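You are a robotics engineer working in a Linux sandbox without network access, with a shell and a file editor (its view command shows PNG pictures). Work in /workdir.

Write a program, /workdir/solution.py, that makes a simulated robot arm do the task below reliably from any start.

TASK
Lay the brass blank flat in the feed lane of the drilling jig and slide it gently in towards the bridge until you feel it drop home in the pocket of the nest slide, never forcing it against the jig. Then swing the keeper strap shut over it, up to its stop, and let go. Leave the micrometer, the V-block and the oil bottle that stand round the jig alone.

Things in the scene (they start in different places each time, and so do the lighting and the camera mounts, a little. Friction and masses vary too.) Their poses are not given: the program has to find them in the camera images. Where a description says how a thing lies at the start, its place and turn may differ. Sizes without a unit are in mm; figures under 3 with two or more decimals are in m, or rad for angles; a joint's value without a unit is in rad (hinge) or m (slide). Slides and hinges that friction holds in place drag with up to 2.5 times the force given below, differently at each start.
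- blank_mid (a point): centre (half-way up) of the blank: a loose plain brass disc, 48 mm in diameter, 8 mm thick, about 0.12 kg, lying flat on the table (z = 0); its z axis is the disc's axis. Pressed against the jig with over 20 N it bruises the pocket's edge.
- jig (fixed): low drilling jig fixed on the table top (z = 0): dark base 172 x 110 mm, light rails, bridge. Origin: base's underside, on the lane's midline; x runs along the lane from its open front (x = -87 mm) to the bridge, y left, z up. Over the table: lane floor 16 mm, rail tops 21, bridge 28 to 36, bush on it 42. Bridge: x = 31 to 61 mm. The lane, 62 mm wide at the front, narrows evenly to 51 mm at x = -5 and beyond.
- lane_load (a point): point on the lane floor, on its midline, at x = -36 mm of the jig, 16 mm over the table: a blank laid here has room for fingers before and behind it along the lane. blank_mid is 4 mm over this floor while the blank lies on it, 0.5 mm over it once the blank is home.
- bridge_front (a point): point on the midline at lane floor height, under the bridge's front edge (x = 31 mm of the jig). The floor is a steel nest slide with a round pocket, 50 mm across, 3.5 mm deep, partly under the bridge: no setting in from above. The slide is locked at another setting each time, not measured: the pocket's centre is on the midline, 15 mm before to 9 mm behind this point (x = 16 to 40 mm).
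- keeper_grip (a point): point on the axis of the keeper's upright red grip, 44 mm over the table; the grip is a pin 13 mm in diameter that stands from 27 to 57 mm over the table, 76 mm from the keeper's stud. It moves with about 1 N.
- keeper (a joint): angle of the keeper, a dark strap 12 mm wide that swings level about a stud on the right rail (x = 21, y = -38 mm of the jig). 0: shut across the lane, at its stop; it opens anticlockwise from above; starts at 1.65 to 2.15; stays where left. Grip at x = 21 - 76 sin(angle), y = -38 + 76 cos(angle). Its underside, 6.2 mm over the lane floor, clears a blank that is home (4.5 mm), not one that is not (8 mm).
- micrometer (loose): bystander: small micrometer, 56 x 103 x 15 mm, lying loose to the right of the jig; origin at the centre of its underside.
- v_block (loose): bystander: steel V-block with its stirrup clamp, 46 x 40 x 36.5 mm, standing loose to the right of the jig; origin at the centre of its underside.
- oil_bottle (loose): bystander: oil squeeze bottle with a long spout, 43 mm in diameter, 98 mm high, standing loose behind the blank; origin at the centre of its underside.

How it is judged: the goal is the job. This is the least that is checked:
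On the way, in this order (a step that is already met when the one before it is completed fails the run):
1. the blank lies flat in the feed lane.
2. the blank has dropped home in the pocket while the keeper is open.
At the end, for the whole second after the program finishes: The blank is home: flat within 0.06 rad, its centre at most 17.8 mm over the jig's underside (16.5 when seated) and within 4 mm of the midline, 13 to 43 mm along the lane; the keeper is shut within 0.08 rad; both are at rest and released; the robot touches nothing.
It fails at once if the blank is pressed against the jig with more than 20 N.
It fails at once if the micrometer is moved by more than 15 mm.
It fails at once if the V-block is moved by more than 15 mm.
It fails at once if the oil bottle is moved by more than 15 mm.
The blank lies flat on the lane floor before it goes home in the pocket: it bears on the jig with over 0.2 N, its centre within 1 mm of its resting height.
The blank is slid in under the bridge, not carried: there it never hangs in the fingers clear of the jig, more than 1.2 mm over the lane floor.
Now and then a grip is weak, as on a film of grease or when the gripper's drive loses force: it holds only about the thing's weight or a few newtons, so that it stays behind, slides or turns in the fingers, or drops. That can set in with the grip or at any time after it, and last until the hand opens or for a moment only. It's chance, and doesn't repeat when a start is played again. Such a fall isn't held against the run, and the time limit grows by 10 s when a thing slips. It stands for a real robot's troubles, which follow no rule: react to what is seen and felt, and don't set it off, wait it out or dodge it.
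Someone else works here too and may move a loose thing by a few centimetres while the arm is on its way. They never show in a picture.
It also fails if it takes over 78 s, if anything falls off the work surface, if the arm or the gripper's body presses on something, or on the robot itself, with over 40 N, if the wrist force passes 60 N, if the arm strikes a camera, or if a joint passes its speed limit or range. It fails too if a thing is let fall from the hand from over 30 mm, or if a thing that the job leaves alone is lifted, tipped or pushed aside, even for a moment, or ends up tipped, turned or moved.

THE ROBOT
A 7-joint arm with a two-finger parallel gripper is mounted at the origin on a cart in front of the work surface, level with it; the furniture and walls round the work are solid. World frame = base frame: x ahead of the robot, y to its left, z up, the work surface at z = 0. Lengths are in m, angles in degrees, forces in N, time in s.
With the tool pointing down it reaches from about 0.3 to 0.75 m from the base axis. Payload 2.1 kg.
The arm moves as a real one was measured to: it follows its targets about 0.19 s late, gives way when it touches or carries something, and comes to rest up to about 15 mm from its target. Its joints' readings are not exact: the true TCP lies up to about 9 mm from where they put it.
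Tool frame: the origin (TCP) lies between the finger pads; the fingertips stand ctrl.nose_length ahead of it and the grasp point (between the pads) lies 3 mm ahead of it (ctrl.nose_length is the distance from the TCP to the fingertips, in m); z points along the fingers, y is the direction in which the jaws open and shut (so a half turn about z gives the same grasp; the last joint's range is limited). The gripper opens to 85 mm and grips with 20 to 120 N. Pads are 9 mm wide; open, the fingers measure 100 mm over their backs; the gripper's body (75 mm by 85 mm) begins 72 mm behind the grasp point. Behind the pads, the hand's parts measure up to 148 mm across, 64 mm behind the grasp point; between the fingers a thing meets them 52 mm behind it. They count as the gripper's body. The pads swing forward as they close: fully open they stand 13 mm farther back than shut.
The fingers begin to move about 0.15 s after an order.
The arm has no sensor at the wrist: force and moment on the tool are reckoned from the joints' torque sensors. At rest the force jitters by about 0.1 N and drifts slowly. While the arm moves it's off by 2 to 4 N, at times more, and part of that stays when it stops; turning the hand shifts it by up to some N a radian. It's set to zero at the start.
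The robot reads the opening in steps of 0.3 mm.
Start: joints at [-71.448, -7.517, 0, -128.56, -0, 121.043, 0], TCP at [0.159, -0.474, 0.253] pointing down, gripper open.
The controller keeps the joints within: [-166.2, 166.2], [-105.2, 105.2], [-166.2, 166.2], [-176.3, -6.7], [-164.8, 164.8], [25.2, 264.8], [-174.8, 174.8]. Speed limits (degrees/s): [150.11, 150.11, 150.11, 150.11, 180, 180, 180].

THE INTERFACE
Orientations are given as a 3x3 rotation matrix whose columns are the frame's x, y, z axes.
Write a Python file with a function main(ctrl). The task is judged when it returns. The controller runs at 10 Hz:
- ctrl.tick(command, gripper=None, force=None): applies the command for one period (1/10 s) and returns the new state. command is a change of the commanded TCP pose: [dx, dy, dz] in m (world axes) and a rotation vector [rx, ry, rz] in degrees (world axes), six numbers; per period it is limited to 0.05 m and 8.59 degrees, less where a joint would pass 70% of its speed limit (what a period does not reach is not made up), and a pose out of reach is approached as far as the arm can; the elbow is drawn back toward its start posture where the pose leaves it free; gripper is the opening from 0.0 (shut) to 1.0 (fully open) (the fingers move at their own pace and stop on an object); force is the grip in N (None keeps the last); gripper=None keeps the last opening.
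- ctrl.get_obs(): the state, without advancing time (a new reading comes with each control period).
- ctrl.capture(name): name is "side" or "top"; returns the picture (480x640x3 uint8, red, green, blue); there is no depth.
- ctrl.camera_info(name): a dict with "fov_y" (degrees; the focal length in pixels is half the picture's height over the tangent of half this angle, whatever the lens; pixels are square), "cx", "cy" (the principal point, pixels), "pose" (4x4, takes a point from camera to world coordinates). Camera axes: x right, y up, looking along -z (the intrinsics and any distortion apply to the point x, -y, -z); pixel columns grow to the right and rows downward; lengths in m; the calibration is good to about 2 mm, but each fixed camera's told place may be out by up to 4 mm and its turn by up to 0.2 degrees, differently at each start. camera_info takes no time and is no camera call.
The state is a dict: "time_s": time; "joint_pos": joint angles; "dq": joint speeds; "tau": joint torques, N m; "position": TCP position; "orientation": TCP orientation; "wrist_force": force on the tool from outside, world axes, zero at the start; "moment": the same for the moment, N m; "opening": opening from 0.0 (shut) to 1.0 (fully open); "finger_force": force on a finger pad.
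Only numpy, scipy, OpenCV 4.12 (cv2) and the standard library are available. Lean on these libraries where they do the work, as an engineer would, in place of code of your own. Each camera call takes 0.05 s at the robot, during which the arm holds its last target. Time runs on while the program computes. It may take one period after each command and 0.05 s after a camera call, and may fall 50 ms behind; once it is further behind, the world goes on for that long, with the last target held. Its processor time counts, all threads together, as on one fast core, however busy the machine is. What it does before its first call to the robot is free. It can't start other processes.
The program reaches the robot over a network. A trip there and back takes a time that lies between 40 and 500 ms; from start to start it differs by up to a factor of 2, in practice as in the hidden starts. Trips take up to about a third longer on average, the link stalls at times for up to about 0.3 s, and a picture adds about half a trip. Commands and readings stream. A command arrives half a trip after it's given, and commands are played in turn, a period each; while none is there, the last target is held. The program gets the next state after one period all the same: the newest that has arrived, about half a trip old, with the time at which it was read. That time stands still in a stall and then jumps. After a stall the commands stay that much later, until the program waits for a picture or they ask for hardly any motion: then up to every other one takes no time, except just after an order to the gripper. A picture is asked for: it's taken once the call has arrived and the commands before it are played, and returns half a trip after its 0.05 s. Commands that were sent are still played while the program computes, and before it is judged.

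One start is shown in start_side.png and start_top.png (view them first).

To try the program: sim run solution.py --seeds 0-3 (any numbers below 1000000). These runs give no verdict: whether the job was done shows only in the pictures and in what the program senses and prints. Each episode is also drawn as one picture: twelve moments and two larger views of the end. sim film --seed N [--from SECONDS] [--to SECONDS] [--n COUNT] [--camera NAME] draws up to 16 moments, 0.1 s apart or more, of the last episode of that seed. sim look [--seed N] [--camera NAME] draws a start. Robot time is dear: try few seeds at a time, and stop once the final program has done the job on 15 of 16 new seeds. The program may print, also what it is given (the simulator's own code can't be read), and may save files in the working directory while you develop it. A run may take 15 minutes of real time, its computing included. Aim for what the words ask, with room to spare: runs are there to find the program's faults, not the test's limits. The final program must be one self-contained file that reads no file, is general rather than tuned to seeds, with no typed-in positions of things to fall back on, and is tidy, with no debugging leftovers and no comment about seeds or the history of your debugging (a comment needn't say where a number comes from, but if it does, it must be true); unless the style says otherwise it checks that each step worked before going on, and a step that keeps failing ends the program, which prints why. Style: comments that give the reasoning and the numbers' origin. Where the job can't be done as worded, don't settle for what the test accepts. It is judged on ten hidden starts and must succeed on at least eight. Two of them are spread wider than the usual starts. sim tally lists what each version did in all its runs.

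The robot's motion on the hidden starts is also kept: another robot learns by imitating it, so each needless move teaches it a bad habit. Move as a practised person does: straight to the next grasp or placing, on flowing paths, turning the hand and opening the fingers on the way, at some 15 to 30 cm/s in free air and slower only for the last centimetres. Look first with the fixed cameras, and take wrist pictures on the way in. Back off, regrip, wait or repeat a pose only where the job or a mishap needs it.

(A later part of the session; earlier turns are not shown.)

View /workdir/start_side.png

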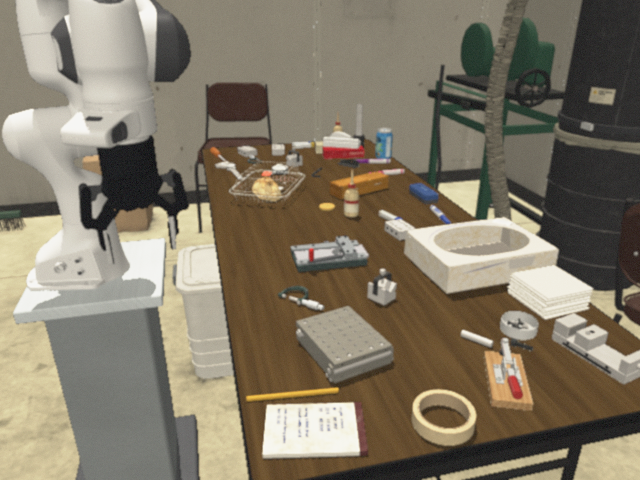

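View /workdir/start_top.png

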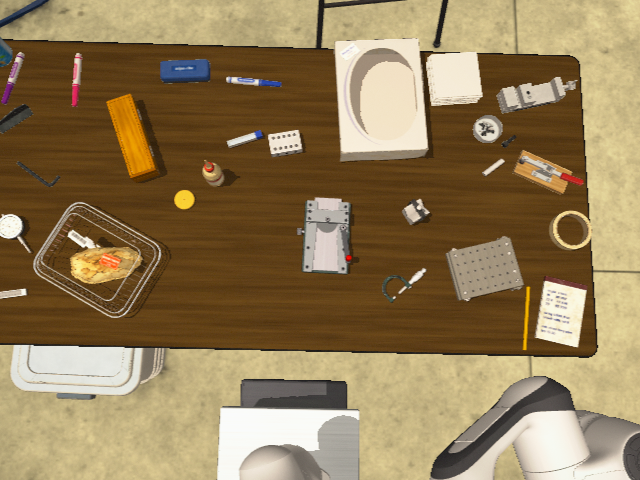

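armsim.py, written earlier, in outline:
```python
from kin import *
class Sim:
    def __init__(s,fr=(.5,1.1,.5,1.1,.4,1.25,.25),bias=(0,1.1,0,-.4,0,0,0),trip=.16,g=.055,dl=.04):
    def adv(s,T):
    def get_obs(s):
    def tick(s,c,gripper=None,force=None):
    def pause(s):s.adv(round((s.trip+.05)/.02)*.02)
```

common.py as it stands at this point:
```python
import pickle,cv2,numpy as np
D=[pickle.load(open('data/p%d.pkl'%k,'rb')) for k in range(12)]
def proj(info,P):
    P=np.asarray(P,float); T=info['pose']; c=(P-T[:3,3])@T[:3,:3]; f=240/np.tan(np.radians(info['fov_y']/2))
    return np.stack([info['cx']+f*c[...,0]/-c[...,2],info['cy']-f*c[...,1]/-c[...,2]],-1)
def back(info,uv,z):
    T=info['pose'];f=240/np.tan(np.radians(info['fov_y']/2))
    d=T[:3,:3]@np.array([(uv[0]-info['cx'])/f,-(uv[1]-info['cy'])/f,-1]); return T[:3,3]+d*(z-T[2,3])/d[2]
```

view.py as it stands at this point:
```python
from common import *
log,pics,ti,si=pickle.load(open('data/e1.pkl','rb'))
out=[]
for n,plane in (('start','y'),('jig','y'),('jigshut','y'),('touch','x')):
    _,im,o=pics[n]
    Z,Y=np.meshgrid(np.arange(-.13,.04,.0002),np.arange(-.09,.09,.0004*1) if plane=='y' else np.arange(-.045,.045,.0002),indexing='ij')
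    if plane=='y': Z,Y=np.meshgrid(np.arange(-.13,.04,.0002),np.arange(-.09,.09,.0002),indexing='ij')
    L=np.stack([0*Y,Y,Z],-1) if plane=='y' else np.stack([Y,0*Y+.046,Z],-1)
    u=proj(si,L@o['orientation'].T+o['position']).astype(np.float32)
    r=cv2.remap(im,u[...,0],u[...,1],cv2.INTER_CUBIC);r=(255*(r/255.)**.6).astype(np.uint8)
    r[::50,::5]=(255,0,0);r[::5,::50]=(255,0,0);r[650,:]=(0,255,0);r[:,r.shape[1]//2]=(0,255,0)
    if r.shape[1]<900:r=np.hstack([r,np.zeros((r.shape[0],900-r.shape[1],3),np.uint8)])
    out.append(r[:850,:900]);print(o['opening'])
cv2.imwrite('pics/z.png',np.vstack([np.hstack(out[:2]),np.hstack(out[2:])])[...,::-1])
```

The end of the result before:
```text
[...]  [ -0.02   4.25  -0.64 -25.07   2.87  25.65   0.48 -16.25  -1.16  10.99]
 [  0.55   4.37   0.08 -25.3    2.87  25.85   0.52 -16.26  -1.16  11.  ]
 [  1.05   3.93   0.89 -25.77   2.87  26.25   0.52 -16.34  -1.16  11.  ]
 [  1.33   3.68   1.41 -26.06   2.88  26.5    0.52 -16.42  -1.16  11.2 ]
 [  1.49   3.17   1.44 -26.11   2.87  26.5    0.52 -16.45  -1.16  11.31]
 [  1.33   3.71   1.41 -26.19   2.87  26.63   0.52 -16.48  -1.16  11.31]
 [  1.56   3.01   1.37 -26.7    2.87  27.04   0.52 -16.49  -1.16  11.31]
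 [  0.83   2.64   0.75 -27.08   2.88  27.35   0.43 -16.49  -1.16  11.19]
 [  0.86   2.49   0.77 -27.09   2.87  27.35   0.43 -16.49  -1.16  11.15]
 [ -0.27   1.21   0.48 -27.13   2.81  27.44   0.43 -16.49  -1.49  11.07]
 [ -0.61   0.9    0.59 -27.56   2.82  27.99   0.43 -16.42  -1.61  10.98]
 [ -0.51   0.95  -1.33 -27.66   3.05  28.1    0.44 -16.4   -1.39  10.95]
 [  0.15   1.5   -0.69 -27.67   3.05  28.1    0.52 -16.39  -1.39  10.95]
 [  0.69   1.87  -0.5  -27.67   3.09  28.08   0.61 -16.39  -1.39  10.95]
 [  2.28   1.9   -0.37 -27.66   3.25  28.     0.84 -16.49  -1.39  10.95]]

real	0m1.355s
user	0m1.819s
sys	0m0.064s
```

```bash
cd /workdir; sed -i 's/((Q0-q)\*g)/((Q0-q)*g*np.array([0,0,1,0,0,0,0]))/' kin.py; sed -i 's/^    r=run(.*//' armsim.py; cat >> armsim.py <<'E'
    def f(x):
        r=run(x,272);r[88:128]=0;r[:34]*=.2;r[:,3:]*=.5;return r.ravel()
    x0=np.array([.5,1.1,.5,1.1,.4,1.25,.25,1.1,-.4,0.1,.12])
    s=least_squares(f,x0,diff_step=.03,loss='soft_l1',max_nfev=10);print(s.x);print(run(s.x,272)[::6])
E
export OMP_NUM_THREADS=1; time python3 armsim.py
```

```text
[ 1.26  1.16 -0.03  1.02  0.9   1.03  0.33  1.06 -0.7  -0.19  0.09]
[[  0.33  -0.87   0.84   0.     0.04   0.     0.15   0.    -0.01   0.  ]
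 [  3.85  -0.74  -1.66  -0.62   0.75   1.02   0.65   0.06  -0.3   -0.  ]
 [  4.94   4.43  -2.3    0.12   0.98   0.54   0.82   0.52  -0.98   0.04]
 [  2.82   5.11   1.32   0.88  -0.06  -0.18   0.15   0.24  -0.17   0.43]
 [  1.24   6.36   4.15   1.72  -0.99  -0.78  -0.63   0.25   0.87   0.51]
 [  5.03  -0.06  -4.1    3.09   0.6   -3.33   0.57   1.16   0.82  -0.96]
 [  1.02  -1.33  -2.27   1.93   0.1   -2.18   0.17   1.36   0.21  -0.97]
 [ -0.06  -0.09  -2.03   1.46   0.1   -1.49   0.01   0.65   0.21  -0.46]
 [ -0.31   0.43  -2.87   0.74   0.27  -0.75   0.01   0.48   0.28  -0.38]
 [  1.17   0.66   1.96   0.52  -0.21  -0.45   0.01   0.18   0.06  -0.07]
 [  0.68   0.18   2.27  -0.18  -0.22   0.22   0.02  -0.27  -0.15   0.2 ]
 [  0.47   0.16   1.05  -0.55  -0.07   0.55   0.02  -0.38  -0.05   0.25]
 [  0.64   0.14   1.33  -0.62  -0.1    0.63   0.02  -0.57  -0.05   0.41]
 [  0.72   0.08   1.21  -0.77  -0.08   0.75   0.02  -0.68  -0.02   0.47]
 [  0.87   0.03   1.21  -0.81  -0.08   0.78   0.02  -0.74   0.01   0.51]
 [  0.65  -0.01  -1.96  -0.76   0.28   0.73   0.02  -0.83   0.37   0.68]
 [  0.59   0.02  -7.76  -0.74   1.02   0.7    0.16  -0.92   0.96   0.84]
 [  0.55   0.03 -13.54  -0.67   1.76   0.62   0.32  -1.     1.52   1.02]
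 [  0.79   0.15 -15.62  -0.61   2.06   0.58   0.45  -1.01   1.68   1.09]
 [  1.83   0.45 -14.94  -0.6    2.06   0.56   0.56  -0.97   1.68   1.08]
 [  8.83   2.29  -4.74  -0.65   1.22   0.58   0.81  -0.69   1.65   0.88]
 [  6.56   1.53  -4.35  -0.59   0.96   0.52   0.5   -0.64   1.49   0.75]
 [  5.02   0.94  -1.48  -0.51   0.5    0.45   0.33  -0.52   0.95   0.63]
 [ -0.27  -0.38   0.15  -0.44   0.1    0.42   0.31  -0.31  -0.57   0.43]
 [ -0.15  -0.22  -1.31  -0.32   0.28   0.31   0.31  -0.22  -0.36   0.35]
 [ -0.06  -0.54  -1.35  -0.29   0.28   0.25   0.3   -0.15  -0.36   0.16]
 [  0.45  -0.51  -2.02  -0.29   0.28   0.22   0.09  -0.1    0.16   0.03]
 [ -0.13  -0.6   -1.33  -0.29   0.01   0.22  -0.31  -0.08   0.53   0.02]
 [ -1.11  -0.18  -1.18  -0.28  -0.07   0.27  -0.38  -0.04   0.41   0.01]
 [ -1.66   0.09  -0.88  -0.17  -0.08   0.2   -0.27   0.02   0.11   0.01]
 [ -0.8    0.45  -0.1   -0.21  -0.08   0.25  -0.15   0.03   0.08   0.01]
 [ -0.18   0.73   0.4   -0.12  -0.08   0.17  -0.08   0.06   0.08   0.02]
 [ -0.29   1.06   0.4   -0.17  -0.08   0.24  -0.08   0.08   0.08   0.01]
 [ -0.36   1.17   0.37  -0.23  -0.07   0.3   -0.08   0.09   0.08   0.01]
 [ -0.02   0.13   0.38  -0.23  -0.08   0.2   -0.08   0.13   0.08  -0.15]
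 [  0.53  -1.49   0.39  -0.22  -0.08   0.05  -0.08   0.11   0.08  -0.14]
 [  0.42  -1.22   0.38  -0.22  -0.08   0.07  -0.08   0.1    0.08  -0.15]
 [  0.18  -0.43   0.38  -0.17  -0.08   0.1   -0.08   0.1    0.08  -0.14]
 [  0.22  -0.33   0.59  -0.17  -0.1    0.1   -0.08   0.1    0.08  -0.15]
 [ -1.3   -0.77   1.01  -0.16  -0.2    0.11  -0.08   0.1   -0.35  -0.14]
 [ -1.87  -0.8    1.22  -0.17  -0.25   0.12  -0.08   0.1   -0.5   -0.15]
 [ -1.77  -0.79  -0.76  -0.16  -0.02   0.12  -0.07   0.1   -0.28  -0.15]
 [ -1.2   -0.44  -0.25  -0.17  -0.02   0.13  -0.     0.1   -0.28  -0.15]
 [ -0.7   -0.16  -0.    -0.17   0.01   0.14   0.07   0.1   -0.28  -0.15]
 [  0.81   0.21   0.32  -0.16   0.13   0.13   0.3    0.1   -0.28  -0.15]
 [ -0.64 -19.33  -2.39  -0.01  -0.14  -1.76  -0.54   0.7   -0.28   2.87]]

real	1m11.220s
user	1m11.088s
sys	0m0.044s
```

```bash
cd /workdir; cat > tune.py <<'E'
from armsim import *
import sys
from multiprocessing import Pool
FR=np.array([.6,1.1,.55,1.0,.6,1.05,.3])
class Arm:
    def __init__(s,c,ff,ki,kf,qs):
        s.c=c;s.o=c.get_obs();s.p=s.o['position'].copy();s.a=np.radians(-71.448);s.sp=s.p.copy();s.sr=Ro.from_matrix(s.o['orientation']);s.trim=np.zeros(3);s.rub=np.zeros(7);s.h=[s.p]*7;s.k=(ff,ki,kf,qs);s.e=np.zeros(3)
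    def step(s,p,a):
        ff,ki,kf,qs=s.k;q=np.radians(s.o['joint_pos']);J=fk(q)[2];Ji=np.linalg.pinv(J)
        h=np.array(s.h[-6:-1]);t=np.linspace(0,4,41);path=np.stack([np.interp(t,range(5),h[:,i]) for i in range(3)],1);d=path-s.o['position'];e=d[np.argmin((d*d).sum(1))];s.e=e
        w=1/(1+(np.linalg.norm(h[-1]-h[0])/.4/.08)**2)
        s.trim+=ki*w*np.clip(e,-.005,.005)
        dq=Ji@np.r_[p-s.p+kf*w*e,0,0,a-s.a]-(np.eye(7)-Ji@J)[:,2]*q[2]*.09
        s.rub=np.clip(s.rub+dq/qs,-1,1)
        x=J@np.linalg.solve(Kq+J.T@Kx@J,ff*FR*s.rub)
        P=p+s.trim+x[:3];R=Ro.from_rotvec(x[3:])*Ro.from_matrix(Rz(a))
        s.o=s.c.tick(np.r_[P-s.sp,(R*s.sr.inv()).as_rotvec(degrees=True)]);s.sp,s.sr,s.p,s.a=P,R,p,a;s.h.append(p)
    def move(s,p,a,T):
        p0,a0=s.p,s.a;n=int(T*10)
        for i in range(1,n+1):
            u=i/n;u=u*u*(3-2*u);s.step(p0+(np.array(p)-p0)*u,a0+(a-a0)*u)
    def line(s,v,n):
        E=[]
        for i in range(n): s.step(s.p+np.array(v)*.1,s.a);E.append(s.o['position']-s.p)
        return np.array(E)*1e3
def trial(a):
    k,seed=a;r=np.random.default_rng(seed)
    c=Sim(np.array([.7,1.15,.55,1,.7,1.05,.3])*r.uniform(.65,1.35,7),np.array([0,1.05,0,-.7,0,-.2,0])*r.uniform(-1,1.3),trip=r.uniform(.13,.3),g=.09);A=Arm(c,*k)
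    B=np.array([r.uniform(.42,.62),r.uniform(.15,.3),.06]);A.move(B,-.2,3.2);A.line([0,0,0],2);c.pause()
    A.move(B+[*r.normal(0,.005,2),-.025],-.2,.8);e1=A.line([0,0,-.02],9)[-1,:2]
    A.line([0,0,0],8);A.move(A.p+[0,0,.05],-.2,.7);y=r.uniform(-.3,.3);d=np.array([np.cos(y),np.sin(y),0]);L=np.array([r.uniform(.4,.56),r.uniform(-.16,.03),.07])
    A.move(L,y-1.57,1.8);A.line([0,0,0],2);c.pause();A.move(L+[*r.normal(0,.002,2),-.022],A.a,.7);e2=A.line([0,0,-.015],9)[-1,:2]
    A.line([0,0,0],5);A.move(A.p+[0,0,.02],A.a,.5);A.move(A.p-.04*d,A.a,.6);A.move(A.p-[0,0,.017],A.a,.7);A.line([0,0,0],3);E=np.vstack([A.line(d*.04,17),A.line(d*.015,10)])
    return np.r_[e1,e2,abs(E[:8,2]).max(),abs(E[8:,2]).max(),abs(E@[-d[1],d[0],0]).max()]
np.set_printoptions(precision=2,suppress=True,linewidth=200)
with Pool(4) as P:
  for k in eval(sys.argv[1]):
    R=np.array(P.map(trial,[(k,s) for s in range(16)]));print(k,np.sqrt((R**2).mean(0)),abs(R).max(0))
E
export OMP_NUM_THREADS=1; time python3 tune.py "[(0,.15,0,.001),(0,.3,0,.001),(.8,0,0,.001),(.8,.15,0,.001),(.8,.15,.2,.001),(.8,.25,.2,.001),(1,.15,.2,.001),(.8,.15,.5,.001),(.8,.15,.2,.003),(.8,.15,.5,.003),(.8,.15,.2,.0004)]"
```

```text
(0, 0.15, 0, 0.001) [1.94 0.75 2.36 0.49 5.24 4.11 1.52] [4.03 1.29 3.68 0.92 5.7  5.   2.73]
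(0, 0.3, 0, 0.001) [1.56 1.4  1.82 0.96 9.42 5.45 1.7 ] [ 4.1   3.38  3.43  2.38 14.36  7.12  2.94]
(0.8, 0, 0, 0.001) [1.33 0.69 2.   0.5  4.85 4.31 0.97] [2.61 1.45 3.15 1.24 7.56 6.88 1.64]
(0.8, 0.15, 0, 0.001) [1.58 0.61 1.27 0.28 4.12 2.98 0.86] [2.6  1.22 2.07 0.57 5.18 4.52 1.49]
(0.8, 0.15, 0.2, 0.001) [0.95 0.46 0.76 0.17 4.06 2.2  0.78] [1.59 0.71 2.04 0.38 5.2  3.45 1.27]
(0.8, 0.25, 0.2, 0.001) [0.88 0.41 1.23 0.35 4.82 3.15 0.87] [1.71 0.78 2.64 0.79 6.87 5.68 1.88]
(1, 0.15, 0.2, 0.001) [0.91 0.36 0.87 0.24 3.63 2.34 0.77] [1.5  0.69 1.48 0.63 5.36 3.72 1.15]
(0.8, 0.15, 0.5, 0.001) [0.87 0.44 0.67 0.15 3.95 2.16 0.79] [1.47 0.68 1.71 0.31 5.1  3.26 1.34]
(0.8, 0.15, 0.2, 0.003) [1.12 0.51 1.08 0.22 4.1  2.27 0.82] [1.65 0.77 2.14 0.46 5.55 3.67 1.6 ]
(0.8, 0.15, 0.5, 0.003) [0.94 0.49 0.83 0.18 3.76 2.16 0.69] [1.6  0.67 2.02 0.44 4.9  3.3  1.19]
(0.8, 0.15, 0.2, 0.0004) [0.84 0.38 0.64 0.18 4.1  2.19 0.91] [1.69 0.62 1.71 0.5  5.27 3.23 1.83]

real	0m24.763s
user	1m35.589s
sys	0m0.150s
```

```bash
cd /workdir; cp tune.py t2.py; python3 - <<'E'
s=open('t2.py').read()
s=s[:s.index('with Pool')]+"trial(((.9,.15,.4,.001),1))\n"
s=s.replace("s.h.append(p)","s.h.append(p);print(p*1e3,s.o['position']*1e3,e*1e3,s.trim*1e3,x[:3]*1e3,s.rub[[1,3,5]])")
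open('t2.py','w').write(s)
E
python3 t2.py | tail -72
```

```text
[448.51 -73.84  70.  ] [443.72 -45.89  69.83] [1.1  0.54 0.01] [-0.33  0.37 -0.57] [ 3.36  0.26 -2.12] [ 1.    1.   -0.78]
[448.51 -73.84  70.  ] [443.01 -59.38  70.38] [ 3.08  0.21 -0.08] [-0.23  0.38 -0.57] [ 3.07 -0.15 -1.69] [ 1.    1.   -0.99]
[448.51 -73.84  70.  ] [444.57 -68.16  72.02] [ 4.65 -0.38 -0.51] [ 0.02  0.36 -0.6 ] [ 3.02 -0.39 -1.64] [ 1.  1. -1.]
[448.52 -73.87  68.78] [446.83 -72.75  71.33] [ 3.61 -0.16 -2.07] [ 0.36  0.34 -0.8 ] [ 5.3  -0.99 -5.1 ] [1. 1. 1.]
[448.53 -73.95  65.64] [447.04 -72.76  71.06] [ 1.61  0.1  -1.34] [ 0.58  0.35 -0.97] [ 5.22 -1.5  -5.1 ] [1. 1. 1.]
[448.54 -74.07  61.34] [447.06 -72.78  70.92] [ 1.4   0.11 -1.07] [ 0.78  0.37 -1.13] [ 5.21 -1.5  -5.11] [1. 1. 1.]
[448.56 -74.19  56.66] [447.03 -72.77  70.57] [ 1.45 -1.05 -0.92] [ 1.    0.22 -1.27] [ 5.21 -1.5  -5.11] [1. 1. 1.]
[448.57 -74.3   52.36] [447.21 -72.83  69.18] [ 1.48 -1.07 -0.57] [ 1.21  0.07 -1.35] [ 5.21 -1.5  -5.12] [1. 1. 1.]
[448.59 -74.39  49.22] [447.46 -72.92  66.15] [ 1.31 -1.03  0.08] [ 1.37 -0.07 -1.34] [ 5.2  -1.49 -5.13] [1. 1. 1.]
[448.59 -74.42  48.  ] [447.65 -73.05  61.66] [ 1.07 -1.02  0.12] [ 1.5  -0.19 -1.32] [ 5.17 -1.48 -5.16] [1. 1. 1.]
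[448.59 -74.42  46.5 ] [447.75 -73.2   56.56] [ 0.89 -1.01  0.11] [ 1.6  -0.31 -1.31] [ 5.13 -1.47 -5.2 ] [1. 1. 1.]
[448.59 -74.42  45.  ] [447.99 -73.4   52.07] [ 0.81 -0.99  0.1 ] [ 1.71 -0.43 -1.3 ] [ 5.08 -1.46 -5.25] [1. 1. 1.]
[448.59 -74.42  43.5 ] [448.42 -73.63  49.09] [ 0.59 -0.92 -0.02] [ 1.79 -0.56 -1.3 ] [ 5.04 -1.45 -5.29] [1. 1. 1.]
[448.59 -74.42  42.  ] [448.81 -73.82  47.25] [ 0.16 -0.76  0.01] [ 1.81 -0.67 -1.3 ] [ 5.01 -1.46 -5.31] [1. 1. 1.]
[448.59 -74.42  40.5 ] [448.99 -73.95  45.94] [-0.22 -0.6  -0.  ] [ 1.78 -0.75 -1.3 ] [ 4.93 -1.5  -5.32] [1.   0.98 1.  ]
[448.59 -74.42  39.  ] [449.02 -74.03  44.77] [-0.4  -0.48 -0.04] [ 1.72 -0.82 -1.3 ] [ 4.19 -1.46 -5.29] [1.   0.72 1.  ]
[448.59 -74.42  37.5 ] [449.05 -74.12  43.63] [-0.43 -0.39 -0.07] [ 1.66 -0.88 -1.31] [ 3.33 -1.41 -5.25] [1.   0.42 1.  ]
[448.59 -74.42  36.  ] [449.02 -74.21  42.35] [-0.46 -0.3   0.02] [ 1.59 -0.92 -1.31] [ 2.38 -1.36 -5.19] [1.   0.08 1.  ]
[448.59 -74.42  34.5 ] [448.97 -74.3   40.9 ] [-0.43 -0.21 -0.05] [ 1.53 -0.95 -1.32] [ 1.51 -1.32 -5.13] [ 1.   -0.22  1.  ]
[448.59 -74.42  34.5 ] [448.9  -74.38  39.34] [-0.38 -0.12  0.05] [ 1.47 -0.97 -1.31] [-0.26 -0.71 -3.59] [ 0.6  -0.68  1.  ]
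[448.59 -74.42  34.5 ] [448.82 -74.45  37.74] [-0.31 -0.04 -0.04] [ 1.43 -0.97 -1.32] [-1.38  0.04 -2.63] [ 0.34 -1.    1.  ]
[448.59 -74.42  34.5 ] [448.74 -74.52  36.21] [-0.23  0.03  0.06] [ 1.4  -0.97 -1.31] [-1.79  0.22 -1.47] [ 0.02 -1.    1.  ]
[448.59 -74.42  34.5 ] [448.72 -74.61  35.63] [-0.15  0.1  -0.06] [ 1.37 -0.95 -1.32] [-1.96  0.26 -0.99] [-0.11 -1.    1.  ]
[448.59 -74.42  34.5 ] [448.72 -74.63  35.63] [-0.13  0.19  0.07] [ 1.35 -0.93 -1.3 ] [-2.31  0.35  0.01] [-0.38 -1.    1.  ]
[448.59 -74.42  36.58] [448.72 -74.62  35.63] [-0.13  0.21 -1.13] [ 1.33 -0.9  -1.47] [-4.94  0.97  5.39] [-1. -1. -1.]
[448.59 -74.42  41.54] [448.72 -74.59  35.62] [-0.13  0.2  -1.13] [ 1.31 -0.86 -1.64] [-4.94  0.97  5.39] [-1. -1. -1.]
[448.59 -74.42  47.46] [448.72 -74.51  35.61] [-0.13  0.17 -0.08] [ 1.29 -0.84 -1.65] [-4.94  0.97  5.39] [-1. -1. -1.]
[448.59 -74.42  52.42] [448.67 -74.28  35.62] [-0.13  0.09 -0.07] [ 1.28 -0.83 -1.66] [-4.94  0.97  5.39] [-1. -1. -1.]
[448.59 -74.42  54.5 ] [448.53 -74.09  36.59] [-0.08 -0.14 -0.08] [ 1.27 -0.84 -1.68] [-4.94  0.96  5.4 ] [-1. -1. -1.]
[445.67 -74.93  54.5 ] [448.49 -74.04  39.78] [ 0.06 -0.33 -0.01] [ 1.27 -0.88 -1.68] [-3.21 -0.12  2.25] [-1. -1.  1.]
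[438.38 -76.21  54.5 ] [448.51 -74.1   44.77] [ 0.1  -0.38 -0.22] [ 1.28 -0.92 -1.7 ] [-3.28 -0.58  2.21] [-1. -1.  1.]
[428.89 -77.86  54.5 ] [449.07 -74.43  49.71] [ 0.08 -0.32 -0.27] [ 1.3  -0.97 -1.73] [-3.35 -0.98  2.15] [-1. -1.  1.]
[419.4  -79.52  54.5 ] [448.44 -75.53  51.46] [-0.48  0.01  0.23] [ 1.23 -0.96 -1.7 ] [-3.42 -1.43  2.1 ] [-1. -1.  1.]
[412.11 -80.8   54.5 ] [443.91 -76.99  50.3 ] [0.15 1.1  0.96] [ 1.25 -0.85 -1.6 ] [-3.35 -0.98  2.06] [-1. -1.  1.]
[409.19 -81.31  54.5 ] [436.82 -78.95  48.63] [-0.43  1.68  4.2 ] [ 1.21 -0.71 -1.26] [-3.27 -0.59  2.04] [-1. -1.  1.]
[409.19 -81.31  53.56] [428.67 -81.06  47.78] [-0.34  2.42  5.87] [ 1.19 -0.54 -0.91] [-3.36  0.4   2.48] [-1.   -1.    0.72]
[409.19 -81.31  51.13] [421.16 -82.53  48.2 ] [-0.73  3.03  6.72] [ 1.13 -0.3  -0.51] [-0.45 -0.1  -5.16] [ 1. -1.  1.]
[409.19 -81.31  47.81] [415.71 -82.72  49.79] [-0.81  3.17  6.3 ] [1.04 0.05 0.03] [-0.47 -0.1  -5.17] [ 1. -1.  1.]
[409.19 -81.31  44.19] [412.5  -82.07  51.61] [-0.69  2.44  4.71] [0.95 0.37 0.66] [-0.45  0.01 -5.18] [ 1. -1.  1.]
[409.19 -81.31  40.87] [411.47 -81.66  50.85] [-0.4   1.27  2.89] [0.9  0.56 1.08] [-0.38  0.27 -5.21] [ 1. -1.  1.]
[409.19 -81.31  38.44] [410.99 -81.21  49.92] [-2.28  0.36 -0.05] [0.59 0.6  1.07] [-0.4   0.22 -5.21] [ 1. -1.  1.]
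[409.19 -81.31  37.5 ] [410.5  -80.77  48.43] [-1.8  -0.1  -0.12] [0.35 0.59 1.05] [-0.46  0.02 -5.18] [ 1. -1.  1.]
[409.19 -81.31  37.5 ] [410.18 -80.43  46.23] [-1.31 -0.54  0.04] [0.18 0.52 1.06] [-1.78 -0.02 -1.72] [ 0.04 -1.    1.  ]
[409.19 -81.31  37.5 ] [409.99 -80.21  43.59] [-0.99 -0.88  0.13] [0.05 0.4  1.08] [-2.91 -0.27  1.21] [-0.76 -1.    1.  ]
[409.19 -81.31  37.5 ] [409.76 -80.15  41.28] [-0.8  -1.1  -0.07] [-0.07  0.25  1.07] [-3.28 -0.46  2.14] [-1. -1.  1.]
[413.13 -80.62  37.5 ] [409.73 -80.24  40.79] [-0.57 -1.15 -0.41] [-0.15  0.07  1.01] [ 3.09 -0.49 -2.16] [ 1.  1. -1.]
[417.07 -79.93  37.5 ] [409.7  -80.4   40.79] [-0.55 -1.07 -2.35] [-0.23 -0.09  0.65] [ 3.14 -0.27 -2.18] [ 1.  1. -1.]
[421.01 -79.24  37.5 ] [409.78 -80.54  40.85] [ 0.28 -0.77 -3.29] [-0.19 -0.2   0.17] [ 3.19 -0.   -2.2 ] [ 1.  1. -1.]
[424.95 -78.55  37.5 ] [410.83 -80.25  41.27] [ 0.19 -0.63 -3.35] [-0.17 -0.29 -0.3 ] [ 3.2   0.01 -2.2 ] [ 1.  1. -1.]
[428.89 -77.86  37.5 ] [413.33 -79.89  41.95] [ 0.33 -0.72 -3.77] [-0.12 -0.38 -0.8 ] [ 3.2   0.02 -2.19] [ 1.  1. -1.]
[432.83 -77.18  37.5 ] [416.65 -79.29  42.23] [ 0.2  -0.66 -4.45] [-0.1  -0.46 -1.33] [ 3.41 -0.02 -2.54] [ 1.    1.   -0.78]
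[436.77 -76.49  37.5 ] [420.39 -78.6   41.98] [ 0.03 -0.71 -4.73] [-0.1  -0.55 -1.9 ] [ 3.84 -0.1  -3.29] [ 1.   1.  -0.3]
[440.71 -75.8   37.5 ] [424.49 -78.03  41.38] [ 0.22 -0.72 -4.48] [-0.07 -0.63 -2.44] [ 3.91 -0.08 -3.4 ] [ 1.    1.   -0.24]
[444.65 -75.11  37.5 ] [428.78 -77.6   40.38] [ 0.07 -0.59 -3.88] [-0.06 -0.7  -2.9 ] [ 3.45  0.28 -2.52] [ 1.    1.   -0.81]
[448.59 -74.42  37.5 ] [433.01 -77.22  39.25] [ 0.11 -0.26 -2.88] [-0.05 -0.74 -3.25] [ 3.38  0.88 -2.25] [ 1.  1. -1.]
[452.53 -73.73  37.5 ] [437.18 -76.82  38.18] [-0.18  0.04 -1.75] [-0.07 -0.73 -3.46] [ 3.52  1.66 -2.27] [ 1.  1. -1.]
[456.47 -73.04  37.5 ] [440.93 -76.23  37.41] [-0.02  0.4  -0.68] [-0.07 -0.68 -3.54] [ 3.6   2.13 -2.29] [ 1.  1. -1.]
[460.41 -72.35  37.5 ] [444.85 -75.42  37.24] [-0.22  0.43  0.09] [-0.1  -0.63 -3.53] [ 3.56  1.95 -2.28] [ 1.  1. -1.]
[464.35 -71.67  37.5 ] [448.97 -74.43  37.25] [-0.2   0.31  0.26] [-0.12 -0.59 -3.5 ] [ 3.51  1.77 -2.26] [ 1.  1. -1.]
[468.29 -70.98  37.5 ] [453.01 -73.46  37.17] [0.01 0.08 0.25] [-0.12 -0.58 -3.47] [ 3.49  1.74 -2.24] [ 1.  1. -1.]
[472.23 -70.29  37.5 ] [456.9  -72.84  37.08] [-0.09 -0.2   0.33] [-0.13 -0.61 -3.43] [ 3.48  1.74 -2.23] [ 1.  1. -1.]
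[476.17 -69.6   37.5 ] [460.75 -72.26  37.06] [-0.04 -0.13  0.42] [-0.14 -0.62 -3.38] [ 3.48  1.74 -2.23] [ 1.  1. -1.]
[477.65 -69.34  37.5 ] [464.62 -71.58  37.12] [ 0.06 -0.02  0.44] [-0.13 -0.63 -3.33] [ 3.47  1.74 -2.22] [ 1.  1. -1.]
[479.13 -69.08  37.5 ] [468.51 -70.85  37.22] [ 0.13 -0.01  0.38] [-0.11 -0.63 -3.28] [ 3.46  1.73 -2.21] [ 1.  1. -1.]
[480.61 -68.82  37.5 ] [472.18 -70.14  37.2 ] [ 0.18 -0.06  0.28] [-0.09 -0.64 -3.24] [ 3.45  1.73 -2.2 ] [ 1.  1. -1.]
[482.08 -68.57  37.5 ] [474.84 -69.74  36.76] [ 0.05 -0.15  0.3 ] [-0.08 -0.66 -3.2 ] [ 3.44  1.73 -2.2 ] [ 1.  1. -1.]
[483.56 -68.31  37.5 ] [476.86 -69.58  36.31] [ 0.15 -0.07  0.74] [-0.06 -0.67 -3.1 ] [ 3.43  1.72 -2.19] [ 1.  1. -1.]
[485.04 -68.05  37.5 ] [478.5  -69.42  36.11] [0.05 0.12 1.19] [-0.06 -0.65 -2.93] [ 3.43  1.72 -2.19] [ 1.  1. -1.]
[486.52 -67.79  37.5 ] [479.94 -69.19  36.17] [0.03 0.23 1.39] [-0.05 -0.62 -2.73] [ 3.42  1.72 -2.19] [ 1.  1. -1.]
[487.99 -67.53  37.5 ] [481.3  -68.91  36.43] [-0.08  0.23  1.33] [-0.06 -0.58 -2.53] [ 3.42  1.72 -2.19] [ 1.  1. -1.]
[489.47 -67.27  37.5 ] [482.65 -68.62  36.77] [-0.11  0.19  1.07] [-0.08 -0.55 -2.38] [ 3.42  1.72 -2.18] [ 1.  1. -1.]
[490.95 -67.02  37.5 ] [484.03 -68.31  37.12] [0.02 0.16 0.73] [-0.07 -0.53 -2.27] [ 3.42  1.72 -2.17] [ 1.  1. -1.]
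```

```bash
cd /workdir; python3 - <<'E'
s=open('tune.py').read()
a=s.index("        w=1/");b=s.index("        P=p+")
s=s[:a]+'''        w=1/(1+(np.linalg.norm(np.diff(s.h[-7:],axis=0),axis=1).max()/.1/kf[2])**2)
        s.trim+=ki*w*np.clip(e,-.003,.003)
        v=np.r_[p-s.p,0,0,a-s.a]/.1
        dq=Ji@v
        togo=Ji@(np.r_[p-s.o['position'],0,0,0]+v*kf[0])-(np.eye(7)-Ji@J)[:,2]*q[2]*.2
        s.rub=np.clip(s.rub*kf[3]+togo/qs,-1,1)
        x=J@np.linalg.solve(Kq+J.T@Kx@J,ff*FR*s.rub+kf[1]*(Dq+J.T@Dx@J)@dq)-kf[1]*.11*v
'''+s[b:]
open('tune.py','w').write(s)
E
export OMP_NUM_THREADS=1; time python3 tune.py "[(.9,.15,(.2,0,.05,0),.002),(.9,.15,(.2,1,.05,0),.002),(.9,.15,(.2,1,.03,0),.002),(.9,.15,(.2,1,.08,0),.002),(.9,.15,(.2,1,.05,0),.001),(.9,.15,(.2,1,.05,0),.004),(.9,.15,(.2,1,.05,1),.004),(.9,.15,(.2,1,.05,1),.002),(.9,.15,(.2,1,.05,.7),.004),(.9,.15,(0,1,.05,0),.002),(.9,.08,(.2,1,.05,0),.002),(.9,.25,(.2,1,.05,0),.002),(1.1,.15,(.2,1,.05,0),.002)]"
```

```text
(0.9, 0.15, (0.2, 0, 0.05, 0), 0.002) [0.6  0.46 0.5  0.3  2.98 2.26 1.14] [1.09 0.76 0.86 0.46 4.14 3.53 2.33]
(0.9, 0.15, (0.2, 1, 0.05, 0), 0.002) [0.57 0.37 0.49 0.31 2.05 1.4  1.05] [1.08 0.63 0.88 0.48 3.06 2.3  2.07]
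(0.9, 0.15, (0.2, 1, 0.03, 0), 0.002) [0.55 0.35 0.48 0.38 2.11 1.48 1.12] [1.24 0.62 1.16 0.86 3.17 2.43 2.26]
(0.9, 0.15, (0.2, 1, 0.08, 0), 0.002) [0.75 0.41 0.5  0.35 2.23 1.41 1.02] [1.19 0.7  0.97 0.81 3.18 2.46 1.99]
(0.9, 0.15, (0.2, 1, 0.05, 0), 0.001) [0.59 0.38 0.47 0.32 2.07 1.39 1.1 ] [1.01 0.62 1.   0.57 3.04 2.32 2.19]
(0.9, 0.15, (0.2, 1, 0.05, 0), 0.004) [0.6  0.36 0.49 0.29 2.07 1.44 0.94] [1.29 0.63 1.14 0.45 3.21 2.49 1.66]
(0.9, 0.15, (0.2, 1, 0.05, 1), 0.004) [0.59 0.43 0.52 0.25 2.03 1.39 1.09] [1.11 0.7  1.13 0.61 3.03 2.34 1.82]
(0.9, 0.15, (0.2, 1, 0.05, 1), 0.002) [0.61 0.41 0.54 0.27 2.01 1.38 1.1 ] [1.01 0.65 0.87 0.54 3.01 2.29 2.07]
(0.9, 0.15, (0.2, 1, 0.05, 0.7), 0.004) [0.62 0.41 0.49 0.27 2.02 1.39 1.06] [1.07 0.66 0.82 0.56 3.03 2.35 1.83]
(0.9, 0.15, (0, 1, 0.05, 0), 0.002) [0.58 0.42 0.48 0.3  2.16 1.42 1.12] [1.   0.83 0.99 0.49 3.12 2.48 1.69]
(0.9, 0.08, (0.2, 1, 0.05, 0), 0.002) [0.56 0.37 0.53 0.37 2.4  1.66 1.14] [1.31 0.62 1.28 0.78 3.66 2.72 2.24]
(0.9, 0.25, (0.2, 1, 0.05, 0), 0.002) [0.8  0.4  0.55 0.38 2.05 1.35 1.04] [1.41 0.69 1.08 0.94 2.88 2.32 1.83]
(1.1, 0.15, (0.2, 1, 0.05, 0), 0.002) [0.9  0.4  0.72 0.32 2.78 1.48 1.15] [1.51 0.67 1.55 0.64 3.86 2.74 2.38]

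real	0m29.541s
user	1m54.304s
sys	0m0.111s
```

```bash
cd /workdir; cat > view.py <<'E'
from common import *
from scipy import ndimage as ni
poses=np.load('data/poses.npy')
def W(p,L):
    L=np.asarray(L,float);cs,sn=np.cos(p[2]),np.sin(p[2])
    return np.stack([p[0]+cs*L[...,0]-sn*L[...,1],p[1]+sn*L[...,0]+cs*L[...,1],L[...,2]],-1)
x=np.arange(-.11,.11,.00025)
for d,p in zip(D,poses):
    u=proj(d['top_info'],W(p,np.stack([x,0*x,0*x+.016],-1)));g=ni.map_coordinates(d['top'][...,2].astype(float),[u[:,1],u[:,0]],order=1);G=np.gradient(ni.gaussian_filter1d(g,3))
    def ex(a,b,s): m=(x>a)&(x<b);return x[m][np.argmax(s*G[m])]*1e3
    pk=ex(-.012,.02,-1)+25;print('%.1f %.1f %.1f'%(pk,ex(-.11,-.07,1)-pk,ex(.07,.11,-1)-pk), g[(x>-.04)&(x<-.02)].mean().round(),g[(x>.019)&(x<.025)].mean().round())
t=[];s=[]
for k in (1,0,9,10):
    d=D[k];X,Y=np.meshgrid(np.arange(.78,.36,-.0009),np.arange(.52,.1,-.0009),indexing='ij');u=proj(d['top_info'],np.stack([X,Y,0*X],-1)).astype(np.float32)
    r=cv2.remap(d['top'],u[...,0],u[...,1],cv2.INTER_CUBIC)[:466,:466].copy();r[(abs((X+.025)%.05-.025)<.00045)[:466,:466]|(abs((Y+.025)%.05-.025)<.00045)[:466,:466]]//=2;t.append(r)
    s.append(cv2.resize(d['side'][150:250,225:380],(466,300),interpolation=cv2.INTER_CUBIC))
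cv2.imwrite('pics/z.png',np.vstack([np.hstack(t),np.hstack(s)])[...,::-1])
E
python3 view.py
```

View /workdir/pics/z.png

```text
23.3 -115.3 61.0 197.0 125.0
35.8 -116.8 59.5 221.0 134.0
30.5 -116.0 60.3 206.0 121.0
16.5 -115.3 62.5 236.0 173.0
30.0 -116.0 60.8 229.0 144.0
17.0 -116.3 60.8 234.0 145.0
39.8 -116.0 60.5 242.0 163.0
23.5 -117.0 60.5 225.0 154.0
36.3 -115.5 61.0 239.0 136.0
33.5 -115.3 60.3 228.0 137.0
28.0 -116.3 60.8 221.0 142.0
19.3 -115.5 60.0 225.0 91.0
```

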